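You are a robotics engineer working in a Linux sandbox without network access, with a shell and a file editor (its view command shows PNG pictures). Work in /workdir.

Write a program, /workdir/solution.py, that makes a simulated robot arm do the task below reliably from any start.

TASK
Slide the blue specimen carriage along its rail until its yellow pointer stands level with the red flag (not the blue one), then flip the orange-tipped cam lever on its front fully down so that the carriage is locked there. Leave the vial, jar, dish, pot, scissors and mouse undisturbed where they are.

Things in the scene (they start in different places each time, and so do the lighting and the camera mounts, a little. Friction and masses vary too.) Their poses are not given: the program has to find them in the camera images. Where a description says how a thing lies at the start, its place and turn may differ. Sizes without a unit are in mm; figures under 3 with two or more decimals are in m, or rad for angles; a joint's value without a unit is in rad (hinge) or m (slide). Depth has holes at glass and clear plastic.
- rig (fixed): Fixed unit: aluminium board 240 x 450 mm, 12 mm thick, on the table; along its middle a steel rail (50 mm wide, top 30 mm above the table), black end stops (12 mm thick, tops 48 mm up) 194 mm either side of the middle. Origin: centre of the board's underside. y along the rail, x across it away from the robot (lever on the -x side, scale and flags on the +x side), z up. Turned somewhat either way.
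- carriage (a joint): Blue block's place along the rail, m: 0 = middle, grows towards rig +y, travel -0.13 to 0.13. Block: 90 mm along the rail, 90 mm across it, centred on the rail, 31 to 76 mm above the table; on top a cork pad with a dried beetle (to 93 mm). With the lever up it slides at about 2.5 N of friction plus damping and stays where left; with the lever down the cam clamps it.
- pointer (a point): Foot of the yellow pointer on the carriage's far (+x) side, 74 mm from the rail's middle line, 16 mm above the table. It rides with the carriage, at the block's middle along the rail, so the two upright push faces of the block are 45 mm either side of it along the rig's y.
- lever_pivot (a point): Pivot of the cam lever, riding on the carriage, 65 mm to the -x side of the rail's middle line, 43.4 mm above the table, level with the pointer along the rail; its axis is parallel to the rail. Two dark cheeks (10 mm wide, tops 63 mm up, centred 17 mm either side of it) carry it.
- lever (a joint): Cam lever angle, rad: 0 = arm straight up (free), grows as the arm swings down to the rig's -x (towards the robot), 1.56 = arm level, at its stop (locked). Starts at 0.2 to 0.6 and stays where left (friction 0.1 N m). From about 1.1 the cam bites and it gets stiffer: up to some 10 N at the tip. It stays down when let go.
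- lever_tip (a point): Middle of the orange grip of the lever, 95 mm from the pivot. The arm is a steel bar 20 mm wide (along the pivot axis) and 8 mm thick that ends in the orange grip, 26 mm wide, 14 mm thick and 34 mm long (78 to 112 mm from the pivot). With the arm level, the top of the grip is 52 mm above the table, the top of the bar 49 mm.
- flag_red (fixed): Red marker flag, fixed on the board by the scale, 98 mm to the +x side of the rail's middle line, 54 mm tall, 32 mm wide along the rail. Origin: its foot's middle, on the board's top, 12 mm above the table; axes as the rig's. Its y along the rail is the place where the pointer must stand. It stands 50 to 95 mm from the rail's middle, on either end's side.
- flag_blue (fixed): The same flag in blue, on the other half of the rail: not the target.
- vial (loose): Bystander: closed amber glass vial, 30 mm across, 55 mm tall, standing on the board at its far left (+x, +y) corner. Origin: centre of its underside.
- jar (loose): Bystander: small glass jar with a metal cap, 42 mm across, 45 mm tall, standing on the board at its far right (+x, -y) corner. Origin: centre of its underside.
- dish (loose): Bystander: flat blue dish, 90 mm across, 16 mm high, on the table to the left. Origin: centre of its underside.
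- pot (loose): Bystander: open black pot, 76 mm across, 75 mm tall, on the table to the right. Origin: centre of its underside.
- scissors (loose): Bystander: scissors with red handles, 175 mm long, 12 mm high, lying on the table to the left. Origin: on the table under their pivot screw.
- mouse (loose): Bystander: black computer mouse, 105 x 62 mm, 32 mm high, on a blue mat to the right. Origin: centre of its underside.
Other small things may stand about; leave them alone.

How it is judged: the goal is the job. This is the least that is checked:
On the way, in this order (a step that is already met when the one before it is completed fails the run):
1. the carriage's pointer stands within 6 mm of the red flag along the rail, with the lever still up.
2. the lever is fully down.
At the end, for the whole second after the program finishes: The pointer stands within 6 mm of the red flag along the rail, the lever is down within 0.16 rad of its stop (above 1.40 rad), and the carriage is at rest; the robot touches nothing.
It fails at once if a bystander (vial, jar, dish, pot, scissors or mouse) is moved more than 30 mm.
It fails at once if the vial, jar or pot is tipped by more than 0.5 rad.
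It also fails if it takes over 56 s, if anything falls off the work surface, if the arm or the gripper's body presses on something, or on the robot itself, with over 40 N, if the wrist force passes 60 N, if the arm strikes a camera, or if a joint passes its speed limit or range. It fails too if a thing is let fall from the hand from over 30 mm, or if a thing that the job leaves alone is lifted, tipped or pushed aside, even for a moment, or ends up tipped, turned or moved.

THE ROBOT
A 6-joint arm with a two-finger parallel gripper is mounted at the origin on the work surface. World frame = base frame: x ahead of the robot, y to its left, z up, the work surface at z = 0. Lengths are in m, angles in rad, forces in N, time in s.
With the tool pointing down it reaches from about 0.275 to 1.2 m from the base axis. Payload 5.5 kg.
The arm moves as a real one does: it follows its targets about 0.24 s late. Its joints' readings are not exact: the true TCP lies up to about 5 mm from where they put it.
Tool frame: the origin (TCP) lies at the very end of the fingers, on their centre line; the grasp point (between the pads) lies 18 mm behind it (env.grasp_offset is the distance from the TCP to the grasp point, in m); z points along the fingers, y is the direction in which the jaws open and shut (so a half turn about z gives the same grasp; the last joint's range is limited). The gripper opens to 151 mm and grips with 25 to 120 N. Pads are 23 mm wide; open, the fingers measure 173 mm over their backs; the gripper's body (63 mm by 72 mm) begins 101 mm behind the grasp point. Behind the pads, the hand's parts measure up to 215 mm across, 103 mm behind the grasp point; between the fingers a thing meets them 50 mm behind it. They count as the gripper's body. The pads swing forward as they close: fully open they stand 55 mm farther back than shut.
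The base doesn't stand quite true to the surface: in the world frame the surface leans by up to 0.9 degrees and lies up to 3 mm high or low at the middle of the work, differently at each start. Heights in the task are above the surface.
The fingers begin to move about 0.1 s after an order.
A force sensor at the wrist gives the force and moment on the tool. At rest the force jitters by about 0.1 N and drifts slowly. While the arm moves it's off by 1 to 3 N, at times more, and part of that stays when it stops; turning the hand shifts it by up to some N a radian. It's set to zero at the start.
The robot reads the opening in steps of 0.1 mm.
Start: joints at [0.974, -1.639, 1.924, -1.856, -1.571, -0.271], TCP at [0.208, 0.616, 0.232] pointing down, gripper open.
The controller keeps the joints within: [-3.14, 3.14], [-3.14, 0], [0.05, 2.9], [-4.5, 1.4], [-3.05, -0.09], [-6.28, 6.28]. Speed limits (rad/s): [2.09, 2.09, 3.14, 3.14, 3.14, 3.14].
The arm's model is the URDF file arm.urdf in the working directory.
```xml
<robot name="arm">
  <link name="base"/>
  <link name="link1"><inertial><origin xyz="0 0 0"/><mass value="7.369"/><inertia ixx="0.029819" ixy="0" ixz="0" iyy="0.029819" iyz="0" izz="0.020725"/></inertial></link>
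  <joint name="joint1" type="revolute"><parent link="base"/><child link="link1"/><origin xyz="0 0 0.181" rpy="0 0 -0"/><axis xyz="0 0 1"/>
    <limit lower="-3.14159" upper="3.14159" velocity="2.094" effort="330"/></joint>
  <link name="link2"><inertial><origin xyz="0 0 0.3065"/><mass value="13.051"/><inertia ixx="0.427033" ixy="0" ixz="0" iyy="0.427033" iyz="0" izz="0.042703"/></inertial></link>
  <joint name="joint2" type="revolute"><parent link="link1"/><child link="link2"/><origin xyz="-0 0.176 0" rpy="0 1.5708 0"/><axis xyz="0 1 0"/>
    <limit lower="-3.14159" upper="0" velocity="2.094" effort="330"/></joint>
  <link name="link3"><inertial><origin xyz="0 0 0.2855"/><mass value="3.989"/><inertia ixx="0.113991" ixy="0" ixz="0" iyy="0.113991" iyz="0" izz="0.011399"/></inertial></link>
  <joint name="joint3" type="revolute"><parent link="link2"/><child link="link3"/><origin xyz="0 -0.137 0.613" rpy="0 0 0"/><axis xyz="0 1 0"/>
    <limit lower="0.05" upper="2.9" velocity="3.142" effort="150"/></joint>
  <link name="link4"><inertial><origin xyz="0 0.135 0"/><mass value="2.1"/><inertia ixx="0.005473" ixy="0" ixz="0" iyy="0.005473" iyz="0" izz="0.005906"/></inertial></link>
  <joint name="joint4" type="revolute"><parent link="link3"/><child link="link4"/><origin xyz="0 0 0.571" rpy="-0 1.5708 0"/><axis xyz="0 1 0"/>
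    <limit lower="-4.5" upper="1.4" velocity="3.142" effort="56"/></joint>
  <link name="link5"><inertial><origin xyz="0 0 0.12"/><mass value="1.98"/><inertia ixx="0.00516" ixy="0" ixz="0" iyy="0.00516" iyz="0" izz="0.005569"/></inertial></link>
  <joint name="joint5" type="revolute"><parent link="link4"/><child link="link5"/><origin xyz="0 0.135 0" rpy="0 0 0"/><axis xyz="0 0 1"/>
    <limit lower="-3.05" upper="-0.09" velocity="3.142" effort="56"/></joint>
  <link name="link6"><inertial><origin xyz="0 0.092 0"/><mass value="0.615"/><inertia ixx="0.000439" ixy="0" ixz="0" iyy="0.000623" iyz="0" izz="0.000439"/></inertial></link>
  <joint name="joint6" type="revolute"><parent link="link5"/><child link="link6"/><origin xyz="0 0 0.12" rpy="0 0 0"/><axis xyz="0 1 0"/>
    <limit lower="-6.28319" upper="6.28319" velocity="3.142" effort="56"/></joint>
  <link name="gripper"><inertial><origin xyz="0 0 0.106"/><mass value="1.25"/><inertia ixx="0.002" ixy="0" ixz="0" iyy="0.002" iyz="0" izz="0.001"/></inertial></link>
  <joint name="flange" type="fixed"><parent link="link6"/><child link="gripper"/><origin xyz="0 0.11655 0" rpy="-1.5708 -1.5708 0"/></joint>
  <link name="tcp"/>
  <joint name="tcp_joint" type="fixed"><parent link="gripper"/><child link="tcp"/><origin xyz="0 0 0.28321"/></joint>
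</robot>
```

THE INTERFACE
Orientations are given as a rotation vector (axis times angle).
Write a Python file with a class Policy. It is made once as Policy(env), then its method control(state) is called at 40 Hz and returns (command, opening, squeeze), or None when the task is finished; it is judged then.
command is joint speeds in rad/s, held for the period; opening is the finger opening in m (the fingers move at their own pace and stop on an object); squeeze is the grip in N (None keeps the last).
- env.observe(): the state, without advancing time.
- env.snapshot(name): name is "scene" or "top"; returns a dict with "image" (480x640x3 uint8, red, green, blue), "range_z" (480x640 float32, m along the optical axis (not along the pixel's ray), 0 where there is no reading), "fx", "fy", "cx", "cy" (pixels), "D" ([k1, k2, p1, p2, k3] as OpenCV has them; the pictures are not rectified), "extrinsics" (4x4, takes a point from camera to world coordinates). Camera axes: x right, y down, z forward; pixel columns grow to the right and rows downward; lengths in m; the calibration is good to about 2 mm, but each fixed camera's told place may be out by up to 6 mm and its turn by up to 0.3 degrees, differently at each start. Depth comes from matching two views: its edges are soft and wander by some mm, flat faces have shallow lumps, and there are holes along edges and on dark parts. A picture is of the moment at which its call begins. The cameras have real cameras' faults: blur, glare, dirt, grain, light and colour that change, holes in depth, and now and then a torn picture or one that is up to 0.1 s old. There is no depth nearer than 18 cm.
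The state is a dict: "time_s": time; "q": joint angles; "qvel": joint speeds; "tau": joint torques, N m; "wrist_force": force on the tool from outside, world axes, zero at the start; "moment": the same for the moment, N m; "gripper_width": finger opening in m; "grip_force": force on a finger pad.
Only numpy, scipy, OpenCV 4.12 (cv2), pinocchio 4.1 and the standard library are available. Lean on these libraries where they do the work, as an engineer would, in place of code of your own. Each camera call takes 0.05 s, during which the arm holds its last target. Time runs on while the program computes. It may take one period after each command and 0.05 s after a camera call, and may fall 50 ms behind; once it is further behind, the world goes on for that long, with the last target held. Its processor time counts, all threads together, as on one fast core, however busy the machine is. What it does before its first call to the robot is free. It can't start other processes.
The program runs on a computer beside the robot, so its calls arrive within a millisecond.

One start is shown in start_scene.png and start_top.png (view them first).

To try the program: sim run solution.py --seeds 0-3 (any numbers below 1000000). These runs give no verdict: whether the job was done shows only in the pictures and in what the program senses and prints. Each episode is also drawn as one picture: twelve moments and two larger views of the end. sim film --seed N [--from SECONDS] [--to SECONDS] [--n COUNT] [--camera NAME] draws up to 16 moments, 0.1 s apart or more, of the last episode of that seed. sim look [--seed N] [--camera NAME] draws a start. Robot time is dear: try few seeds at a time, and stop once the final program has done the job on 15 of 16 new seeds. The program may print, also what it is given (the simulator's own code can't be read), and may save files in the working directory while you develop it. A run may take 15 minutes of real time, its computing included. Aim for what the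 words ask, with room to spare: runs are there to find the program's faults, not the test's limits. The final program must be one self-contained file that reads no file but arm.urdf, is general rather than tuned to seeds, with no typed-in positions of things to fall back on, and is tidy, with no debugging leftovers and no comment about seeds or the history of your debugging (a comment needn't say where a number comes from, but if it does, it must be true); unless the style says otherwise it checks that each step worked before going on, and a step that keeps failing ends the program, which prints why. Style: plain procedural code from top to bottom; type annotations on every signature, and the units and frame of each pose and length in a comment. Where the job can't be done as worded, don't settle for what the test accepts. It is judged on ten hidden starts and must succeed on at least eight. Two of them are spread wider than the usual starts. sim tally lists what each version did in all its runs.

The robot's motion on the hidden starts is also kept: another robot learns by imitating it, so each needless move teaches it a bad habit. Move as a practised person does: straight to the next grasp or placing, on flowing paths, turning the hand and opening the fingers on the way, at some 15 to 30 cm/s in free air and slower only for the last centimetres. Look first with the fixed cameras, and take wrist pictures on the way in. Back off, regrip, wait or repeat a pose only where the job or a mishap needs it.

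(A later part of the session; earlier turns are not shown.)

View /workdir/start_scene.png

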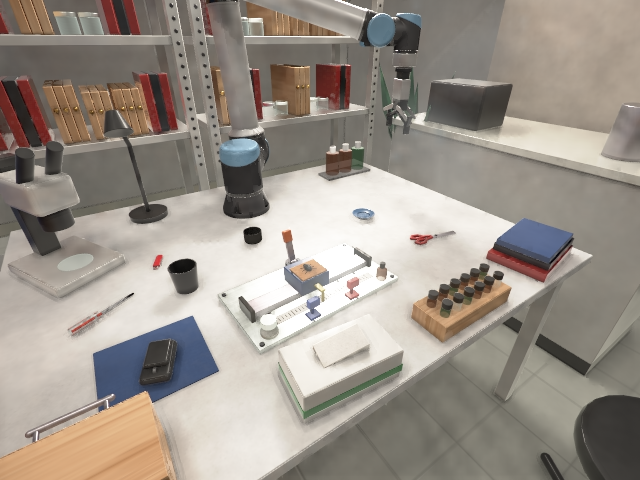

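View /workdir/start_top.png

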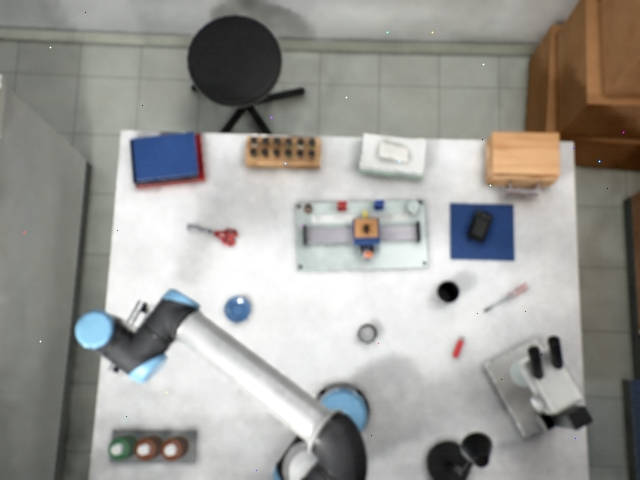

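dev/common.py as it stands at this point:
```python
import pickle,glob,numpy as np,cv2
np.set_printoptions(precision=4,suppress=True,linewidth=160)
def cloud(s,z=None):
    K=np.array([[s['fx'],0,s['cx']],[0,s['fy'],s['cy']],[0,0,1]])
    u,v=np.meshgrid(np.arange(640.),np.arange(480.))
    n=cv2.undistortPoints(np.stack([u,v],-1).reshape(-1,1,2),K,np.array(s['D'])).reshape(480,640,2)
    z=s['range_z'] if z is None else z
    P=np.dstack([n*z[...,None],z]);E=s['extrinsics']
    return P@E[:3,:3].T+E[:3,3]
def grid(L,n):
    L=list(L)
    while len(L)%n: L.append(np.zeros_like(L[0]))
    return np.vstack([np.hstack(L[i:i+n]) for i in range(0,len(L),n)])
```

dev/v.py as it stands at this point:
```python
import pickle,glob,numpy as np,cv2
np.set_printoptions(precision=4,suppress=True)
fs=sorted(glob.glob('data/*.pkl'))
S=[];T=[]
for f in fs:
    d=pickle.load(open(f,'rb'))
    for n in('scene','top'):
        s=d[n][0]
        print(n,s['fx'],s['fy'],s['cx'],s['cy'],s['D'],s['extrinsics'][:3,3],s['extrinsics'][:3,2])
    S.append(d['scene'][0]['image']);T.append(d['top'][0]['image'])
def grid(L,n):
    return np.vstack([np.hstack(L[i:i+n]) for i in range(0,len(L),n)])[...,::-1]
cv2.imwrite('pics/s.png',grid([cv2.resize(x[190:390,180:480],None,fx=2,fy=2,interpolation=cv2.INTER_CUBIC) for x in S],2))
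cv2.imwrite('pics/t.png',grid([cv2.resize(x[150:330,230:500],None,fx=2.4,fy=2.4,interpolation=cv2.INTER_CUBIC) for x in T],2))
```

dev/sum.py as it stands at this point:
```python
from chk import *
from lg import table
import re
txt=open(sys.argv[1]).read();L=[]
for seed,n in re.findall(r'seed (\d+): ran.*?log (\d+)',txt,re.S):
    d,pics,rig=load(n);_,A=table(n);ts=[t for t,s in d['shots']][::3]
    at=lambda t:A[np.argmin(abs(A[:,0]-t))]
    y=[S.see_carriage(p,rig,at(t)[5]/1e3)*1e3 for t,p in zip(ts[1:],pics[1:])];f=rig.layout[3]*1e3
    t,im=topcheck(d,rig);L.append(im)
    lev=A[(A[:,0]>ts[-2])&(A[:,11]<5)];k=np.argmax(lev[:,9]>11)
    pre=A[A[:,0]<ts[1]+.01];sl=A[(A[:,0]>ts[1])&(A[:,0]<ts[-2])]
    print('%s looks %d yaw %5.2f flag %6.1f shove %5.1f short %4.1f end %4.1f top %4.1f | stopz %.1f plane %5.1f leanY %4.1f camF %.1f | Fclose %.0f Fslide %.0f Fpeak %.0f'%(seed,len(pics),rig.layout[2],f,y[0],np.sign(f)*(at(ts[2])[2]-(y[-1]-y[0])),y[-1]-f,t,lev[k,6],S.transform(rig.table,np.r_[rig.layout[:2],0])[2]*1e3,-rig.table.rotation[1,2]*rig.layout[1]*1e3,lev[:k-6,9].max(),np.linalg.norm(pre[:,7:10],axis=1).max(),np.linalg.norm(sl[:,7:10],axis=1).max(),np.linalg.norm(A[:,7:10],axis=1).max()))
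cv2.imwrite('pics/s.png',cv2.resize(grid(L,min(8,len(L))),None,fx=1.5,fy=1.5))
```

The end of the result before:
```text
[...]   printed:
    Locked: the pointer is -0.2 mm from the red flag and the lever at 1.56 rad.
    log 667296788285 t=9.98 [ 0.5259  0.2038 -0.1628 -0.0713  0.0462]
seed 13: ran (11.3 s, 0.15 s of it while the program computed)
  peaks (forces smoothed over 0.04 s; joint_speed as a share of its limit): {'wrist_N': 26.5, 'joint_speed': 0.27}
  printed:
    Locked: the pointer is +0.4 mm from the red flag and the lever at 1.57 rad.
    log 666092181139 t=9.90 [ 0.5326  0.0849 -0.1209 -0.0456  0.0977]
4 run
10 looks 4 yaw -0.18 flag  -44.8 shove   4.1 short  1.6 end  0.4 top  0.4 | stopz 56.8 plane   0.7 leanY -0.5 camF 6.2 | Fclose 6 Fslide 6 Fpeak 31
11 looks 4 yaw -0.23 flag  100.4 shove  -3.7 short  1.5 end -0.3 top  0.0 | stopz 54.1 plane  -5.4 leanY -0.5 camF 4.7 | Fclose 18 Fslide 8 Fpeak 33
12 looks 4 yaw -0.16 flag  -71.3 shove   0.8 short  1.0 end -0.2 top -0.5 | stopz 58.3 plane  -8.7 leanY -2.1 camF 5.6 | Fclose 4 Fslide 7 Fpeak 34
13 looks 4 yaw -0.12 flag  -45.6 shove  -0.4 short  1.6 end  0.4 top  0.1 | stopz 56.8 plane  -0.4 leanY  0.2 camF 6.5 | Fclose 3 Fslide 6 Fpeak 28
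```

```bash
cd /workdir; cat > dev/inj.py <<'E'

_wf=wrist_force; _done=set()
def wrist_force(arm):
    f=_wf(arm); p=tool_position(arm)
    if 'a' not in _done and p[2]<0.06: _done.add('a'); return f+[0,0,40]
    if 'b' not in _done and arm.opening==0 and p[0]<-0.105: _done.add('b'); return f+[0,0,40]
    return f
E
cat solution.py dev/inj.py dev/tail.py > dev/faults.py; sim run dev/faults.py --seeds 14
```

```text
seed 14: ran (15.95 s)
  peaks (forces smoothed over 0.04 s; joint_speed as a share of its limit): {'wrist_N': 31.51, 'joint_speed': 0.32}
  printed:
    The fingers met something on their way round the block; lifting to look again.
    Not locked yet: the pointer is +1.0 mm from the red flag and the lever at 0.98 rad.
    Locked: the pointer is +0.8 mm from the red flag and the lever at 1.58 rad.
    log 729982324085 t=14.55 [ 0.5123 -0.0951  0.1765  0.0849 -0.0595]
seed 14 drawn, picture: /workdir/pics/film_40_14.png
1 run
```

```bash
cd /workdir; sim film --seed 13 --from 3.2 --to 10.2 --n 16 --camera scene; sim run solution.py --seeds 1000-1007 | tee dev/f1.txt | grep -v drawn
```

```text
picture: /workdir/pics/part_1_13.png
seed 1000: ran (11.9 s, 0.3 s of it while the program computed)
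  peaks (forces smoothed over 0.04 s; joint_speed as a share of its limit): {'wrist_N': 28.69, 'joint_speed': 0.26}
  printed:
    Locked: the pointer is -0.5 mm from the red flag and the lever at 1.56 rad.
seed 1001: ran (12.55 s, 0.2 s of it while the program computed)
  peaks (forces smoothed over 0.04 s; joint_speed as a share of its limit): {'wrist_N': 28.59, 'joint_speed': 0.29}
  printed:
    Locked: the pointer is +1.0 mm from the red flag and the lever at 1.56 rad.
seed 1002: ran (11.82 s, 0.17 s of it while the program computed)
  peaks (forces smoothed over 0.04 s; joint_speed as a share of its limit): {'wrist_N': 29.56, 'joint_speed': 0.28}
  printed:
    Locked: the pointer is +0.7 mm from the red flag and the lever at 1.57 rad.
seed 1003: ran (12.19 s, 0.32 s of it while the program computed)
  peaks (forces smoothed over 0.04 s; joint_speed as a share of its limit): {'wrist_N': 26.68, 'joint_speed': 0.3}
  printed:
    Locked: the pointer is +0.6 mm from the red flag and the lever at 1.56 rad.
seed 1004: ran (11.75 s, 0.25 s of it while the program computed)
  peaks (forces smoothed over 0.04 s; joint_speed as a share of its limit): {'wrist_N': 29.23, 'joint_speed': 0.28}
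  printed:
    Locked: the pointer is +1.1 mm from the red flag and the lever at 1.56 rad.
seed 1005: ran (11.51 s, 0.18 s of it while the program computed)
  peaks (forces smoothed over 0.04 s; joint_speed as a share of its limit): {'wrist_N': 29.66, 'joint_speed': 0.26}
  printed:
    Locked: the pointer is -1.4 mm from the red flag and the lever at 1.60 rad.
seed 1006: ran (11.86 s, 0.23 s of it while the program computed)
  peaks (forces smoothed over 0.04 s; joint_speed as a share of its limit): {'wrist_N': 29.06, 'joint_speed': 0.27}
  printed:
    Locked: the pointer is +1.2 mm from the red flag and the lever at 1.54 rad.
seed 1007: ran (11.76 s, 0.06 s of it while the program computed)
  peaks (forces smoothed over 0.04 s; joint_speed as a share of its limit): {'wrist_N': 28.86, 'joint_speed': 0.27}
  printed:
    Locked: the pointer is -0.4 mm from the red flag and the lever at 1.58 rad.
8 run
```

View /workdir/pics/part_1_13.png

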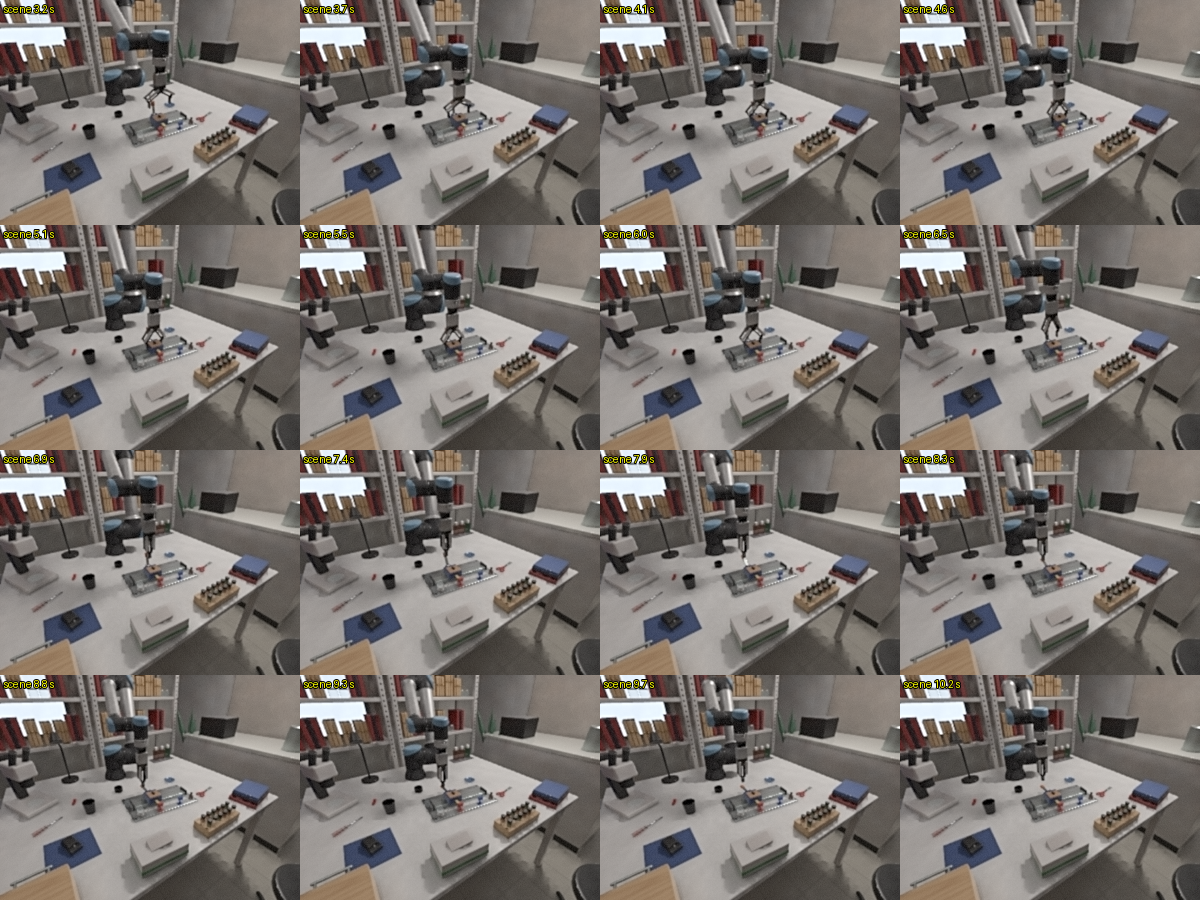

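```bash
cd /workdir; sim run solution.py --seeds 1008-1015 | tee dev/f2.txt | grep -v drawn; python3 - <<'E'
import cv2,numpy as np,glob,sys
sys.path.insert(0,'dev');from common import grid
T=[];Sx=[]
for s in range(1000,1016):
    a=cv2.imread(sorted(glob.glob('pics/film_*_%d.png'%s))[-1])[675:]
    t=cv2.resize(a[160:280,210:420],None,fx=2.3,fy=2.3,interpolation=cv2.INTER_CUBIC);c=cv2.resize(a[185:335,800:1030],None,fx=2.1,fy=2.1,interpolation=cv2.INTER_CUBIC)
    for x in(t,c): cv2.putText(x,str(s),(4,18),0,.6,(0,255,255),2)
    T.append(t);Sx.append(c)
cv2.imwrite('pics/t.png',grid(T,4));cv2.imwrite('pics/s.png',grid(Sx,4))
E
sim tally
```

View /workdir/pics/t.png

View /workdir/pics/s.png

```text
seed 1008: ran (12.02 s, 0.22 s of it while the program computed)
  peaks (forces smoothed over 0.04 s; joint_speed as a share of its limit): {'wrist_N': 28.13, 'joint_speed': 0.3}
  printed:
    Locked: the pointer is -1.3 mm from the red flag and the lever at 1.61 rad.
seed 1009: ran (11.71 s, 0.06 s of it while the program computed)
  peaks (forces smoothed over 0.04 s; joint_speed as a share of its limit): {'wrist_N': 28.45, 'joint_speed': 0.29}
  printed:
    Locked: the pointer is +0.7 mm from the red flag and the lever at 1.56 rad.
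seed 1010: ran (11.85 s, 0.15 s of it while the program computed)
  peaks (forces smoothed over 0.04 s; joint_speed as a share of its limit): {'wrist_N': 27.06, 'joint_speed': 0.29}
  printed:
    Locked: the pointer is +0.8 mm from the red flag and the lever at 1.60 rad.
seed 1011: ran (11.32 s, 0.19 s of it while the program computed)
  peaks (forces smoothed over 0.04 s; joint_speed as a share of its limit): {'wrist_N': 26.79, 'joint_speed': 0.25}
  printed:
    Locked: the pointer is -0.6 mm from the red flag and the lever at 1.58 rad.
seed 1012: ran (11.67 s, 0.12 s of it while the program computed)
  peaks (forces smoothed over 0.04 s; joint_speed as a share of its limit): {'wrist_N': 31.49, 'joint_speed': 0.27}
  printed:
    Locked: the pointer is +0.5 mm from the red flag and the lever at 1.59 rad.
seed 1013: ran (11.53 s, 0.11 s of it while the program computed)
  peaks (forces smoothed over 0.04 s; joint_speed as a share of its limit): {'wrist_N': 27.63, 'joint_speed': 0.3}
  printed:
    Locked: the pointer is -1.1 mm from the red flag and the lever at 1.56 rad.
seed 1014: ran (11.27 s, 0.12 s of it while the program computed)
  peaks (forces smoothed over 0.04 s; joint_speed as a share of its limit): {'wrist_N': 27.18, 'joint_speed': 0.27}
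  printed:
    Locked: the pointer is +0.1 mm from the red flag and the lever at 1.62 rad.
seed 1015: ran (11.62 s, 0.17 s of it while the program computed)
  peaks (forces smoothed over 0.04 s; joint_speed as a share of its limit): {'wrist_N': 29.06, 'joint_speed': 0.27}
  printed:
    Locked: the pointer is -0.4 mm from the red flag and the lever at 1.53 rad.
8 run
version 1, dev/grab.py: 8 runs, on seeds 0-7; peak wrist force 0 N, highest fall 0 mm, largest shift of a thing to be left alone 0 mm
version 2, dev/grab.py: 16 runs, on seeds 8-23; peak wrist force 0 N, highest fall 0 mm, largest shift of a thing to be left alone 0 mm
version 3, dev/logged.py: 2 runs, on seeds 0-1; peak wrist force 30 N, highest fall 0 mm, largest shift of a thing to be left alone 0 mm
version 4, dev/logged.py: 3 runs, on seeds 1-3; peak wrist force 44 N, highest fall 0 mm, largest shift of a thing to be left alone 0 mm
version 5, dev/logged.py: 6 runs, on seeds 4-9; peak wrist force 30 N, highest fall 0 mm, largest shift of a thing to be left alone 0 mm
version 6, dev/logged.py: 4 runs, on seeds 10-13; peak wrist force 30 N, highest fall 0 mm, largest shift of a thing to be left alone 0 mm
version 7, dev/faults.py: 1 runs, on seeds 14; peak wrist force 32 N, highest fall 0 mm, largest shift of a thing to be left alone 0 mm
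version 8, solution.py as it stands: 16 runs, on seeds 1000-1015; peak wrist force 32 N, highest fall 0 mm, largest shift of a thing to be left alone 0 mm
```

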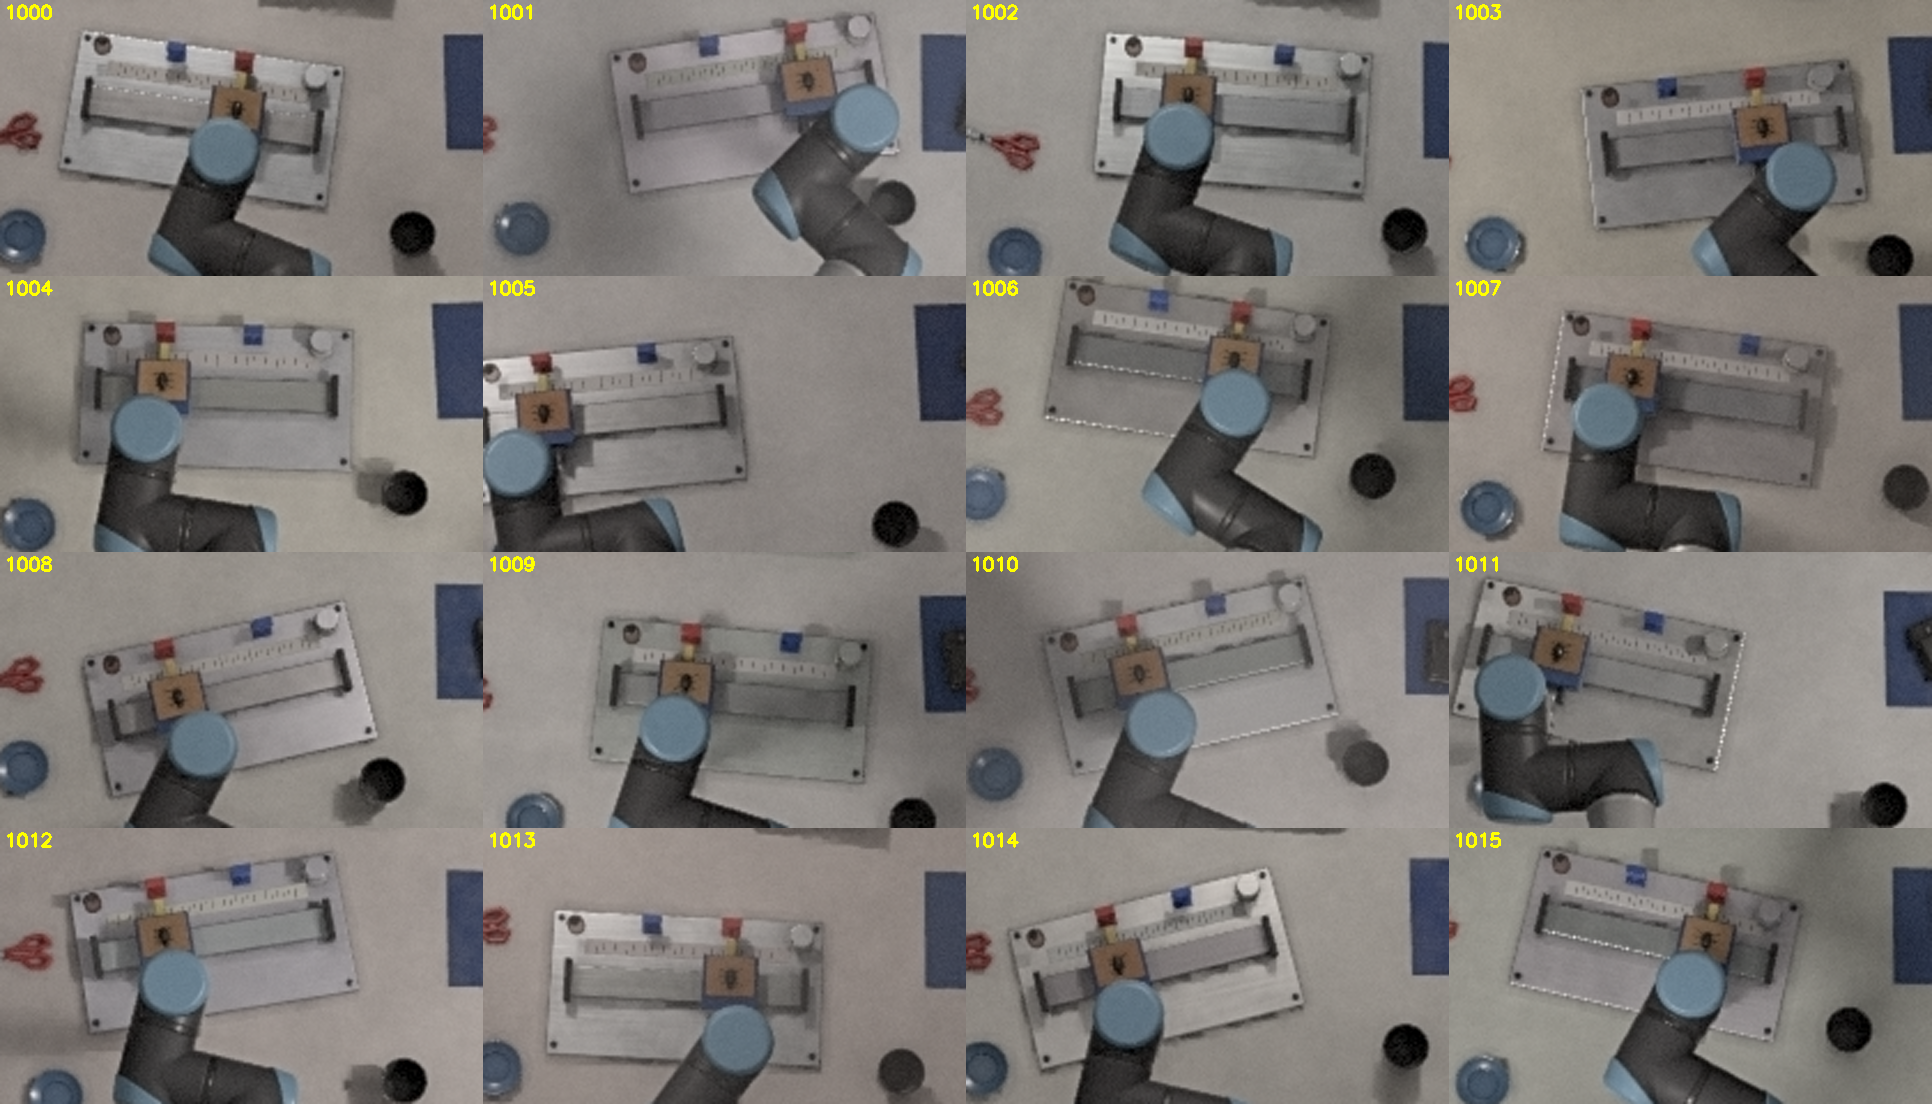

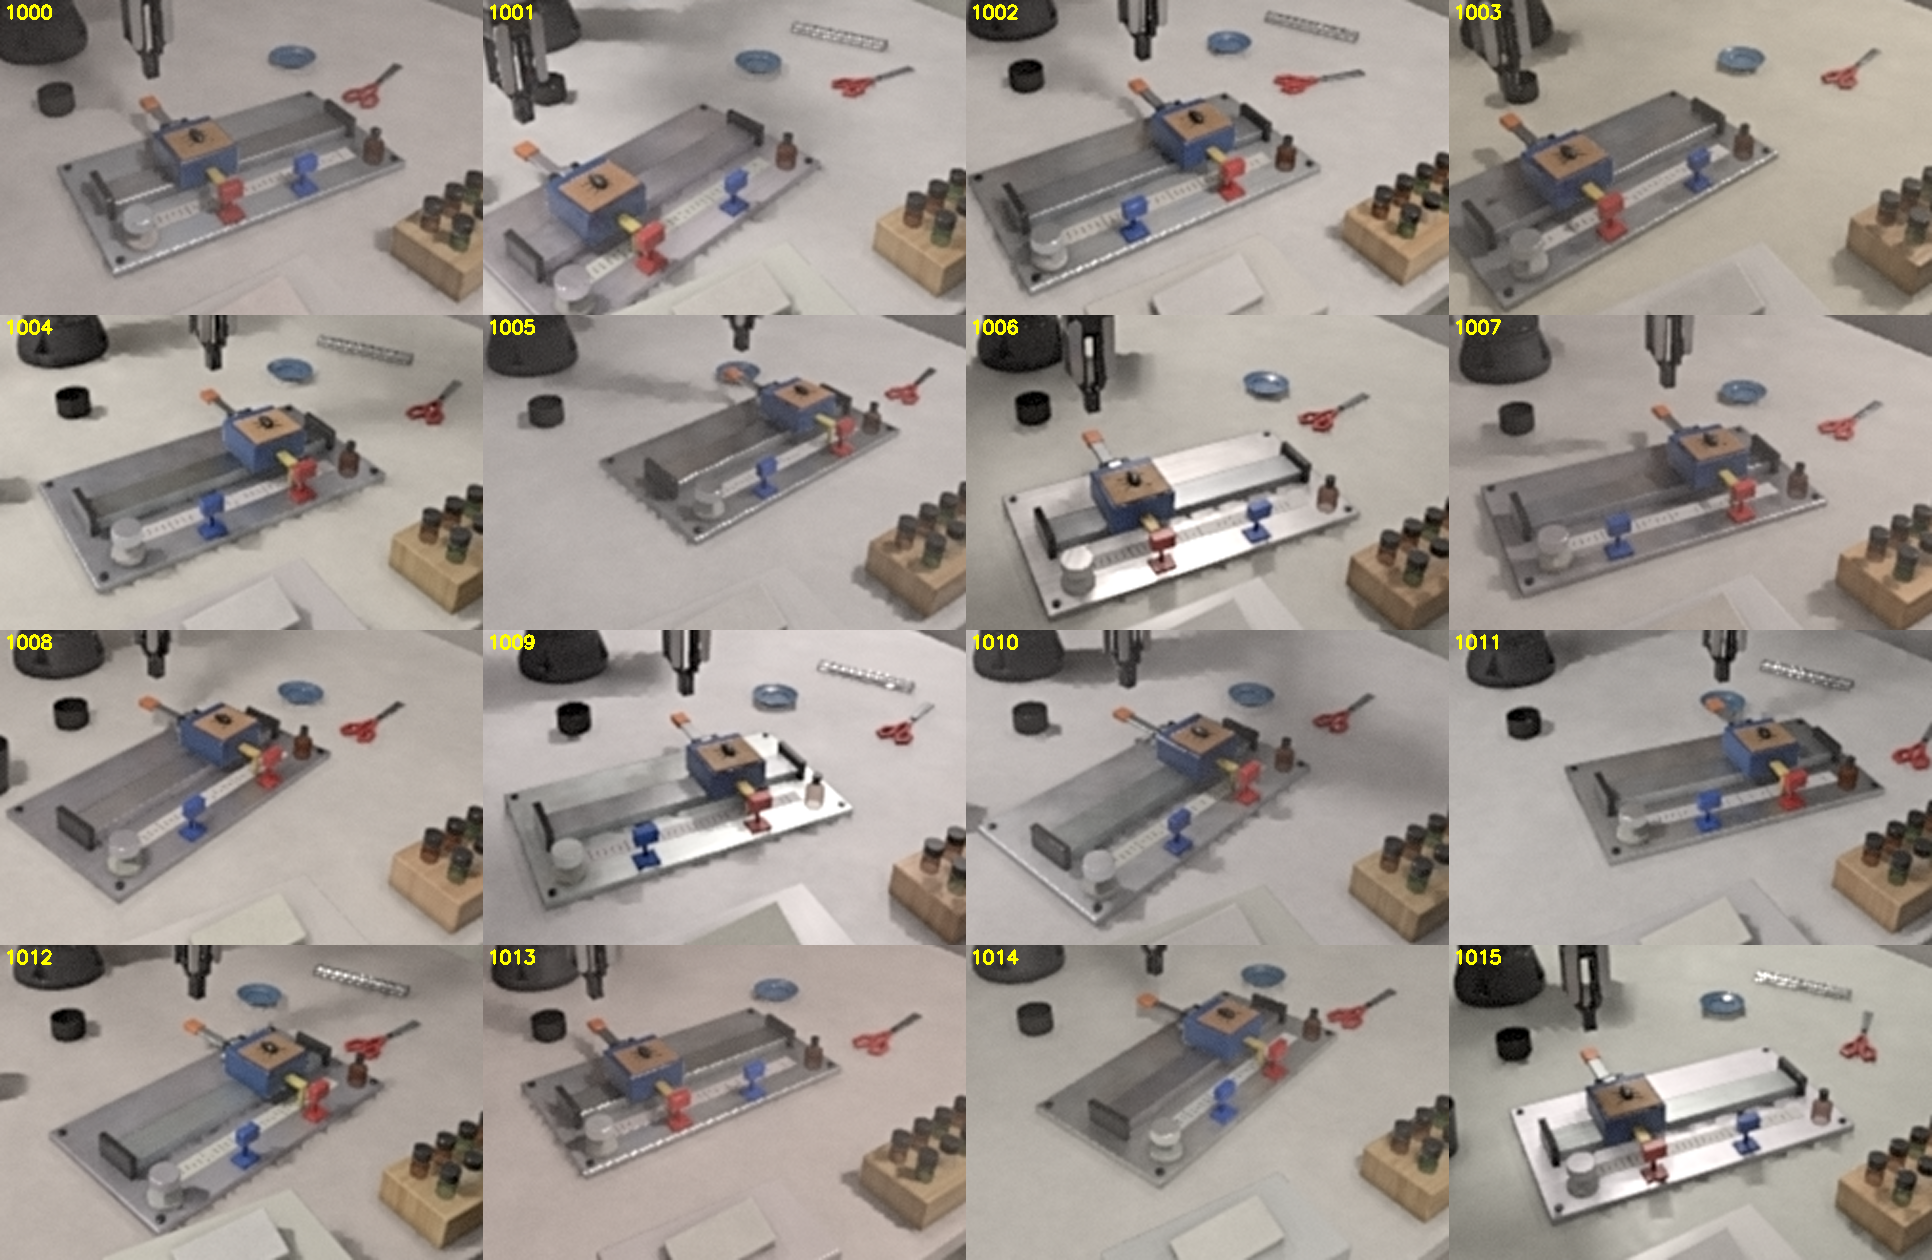

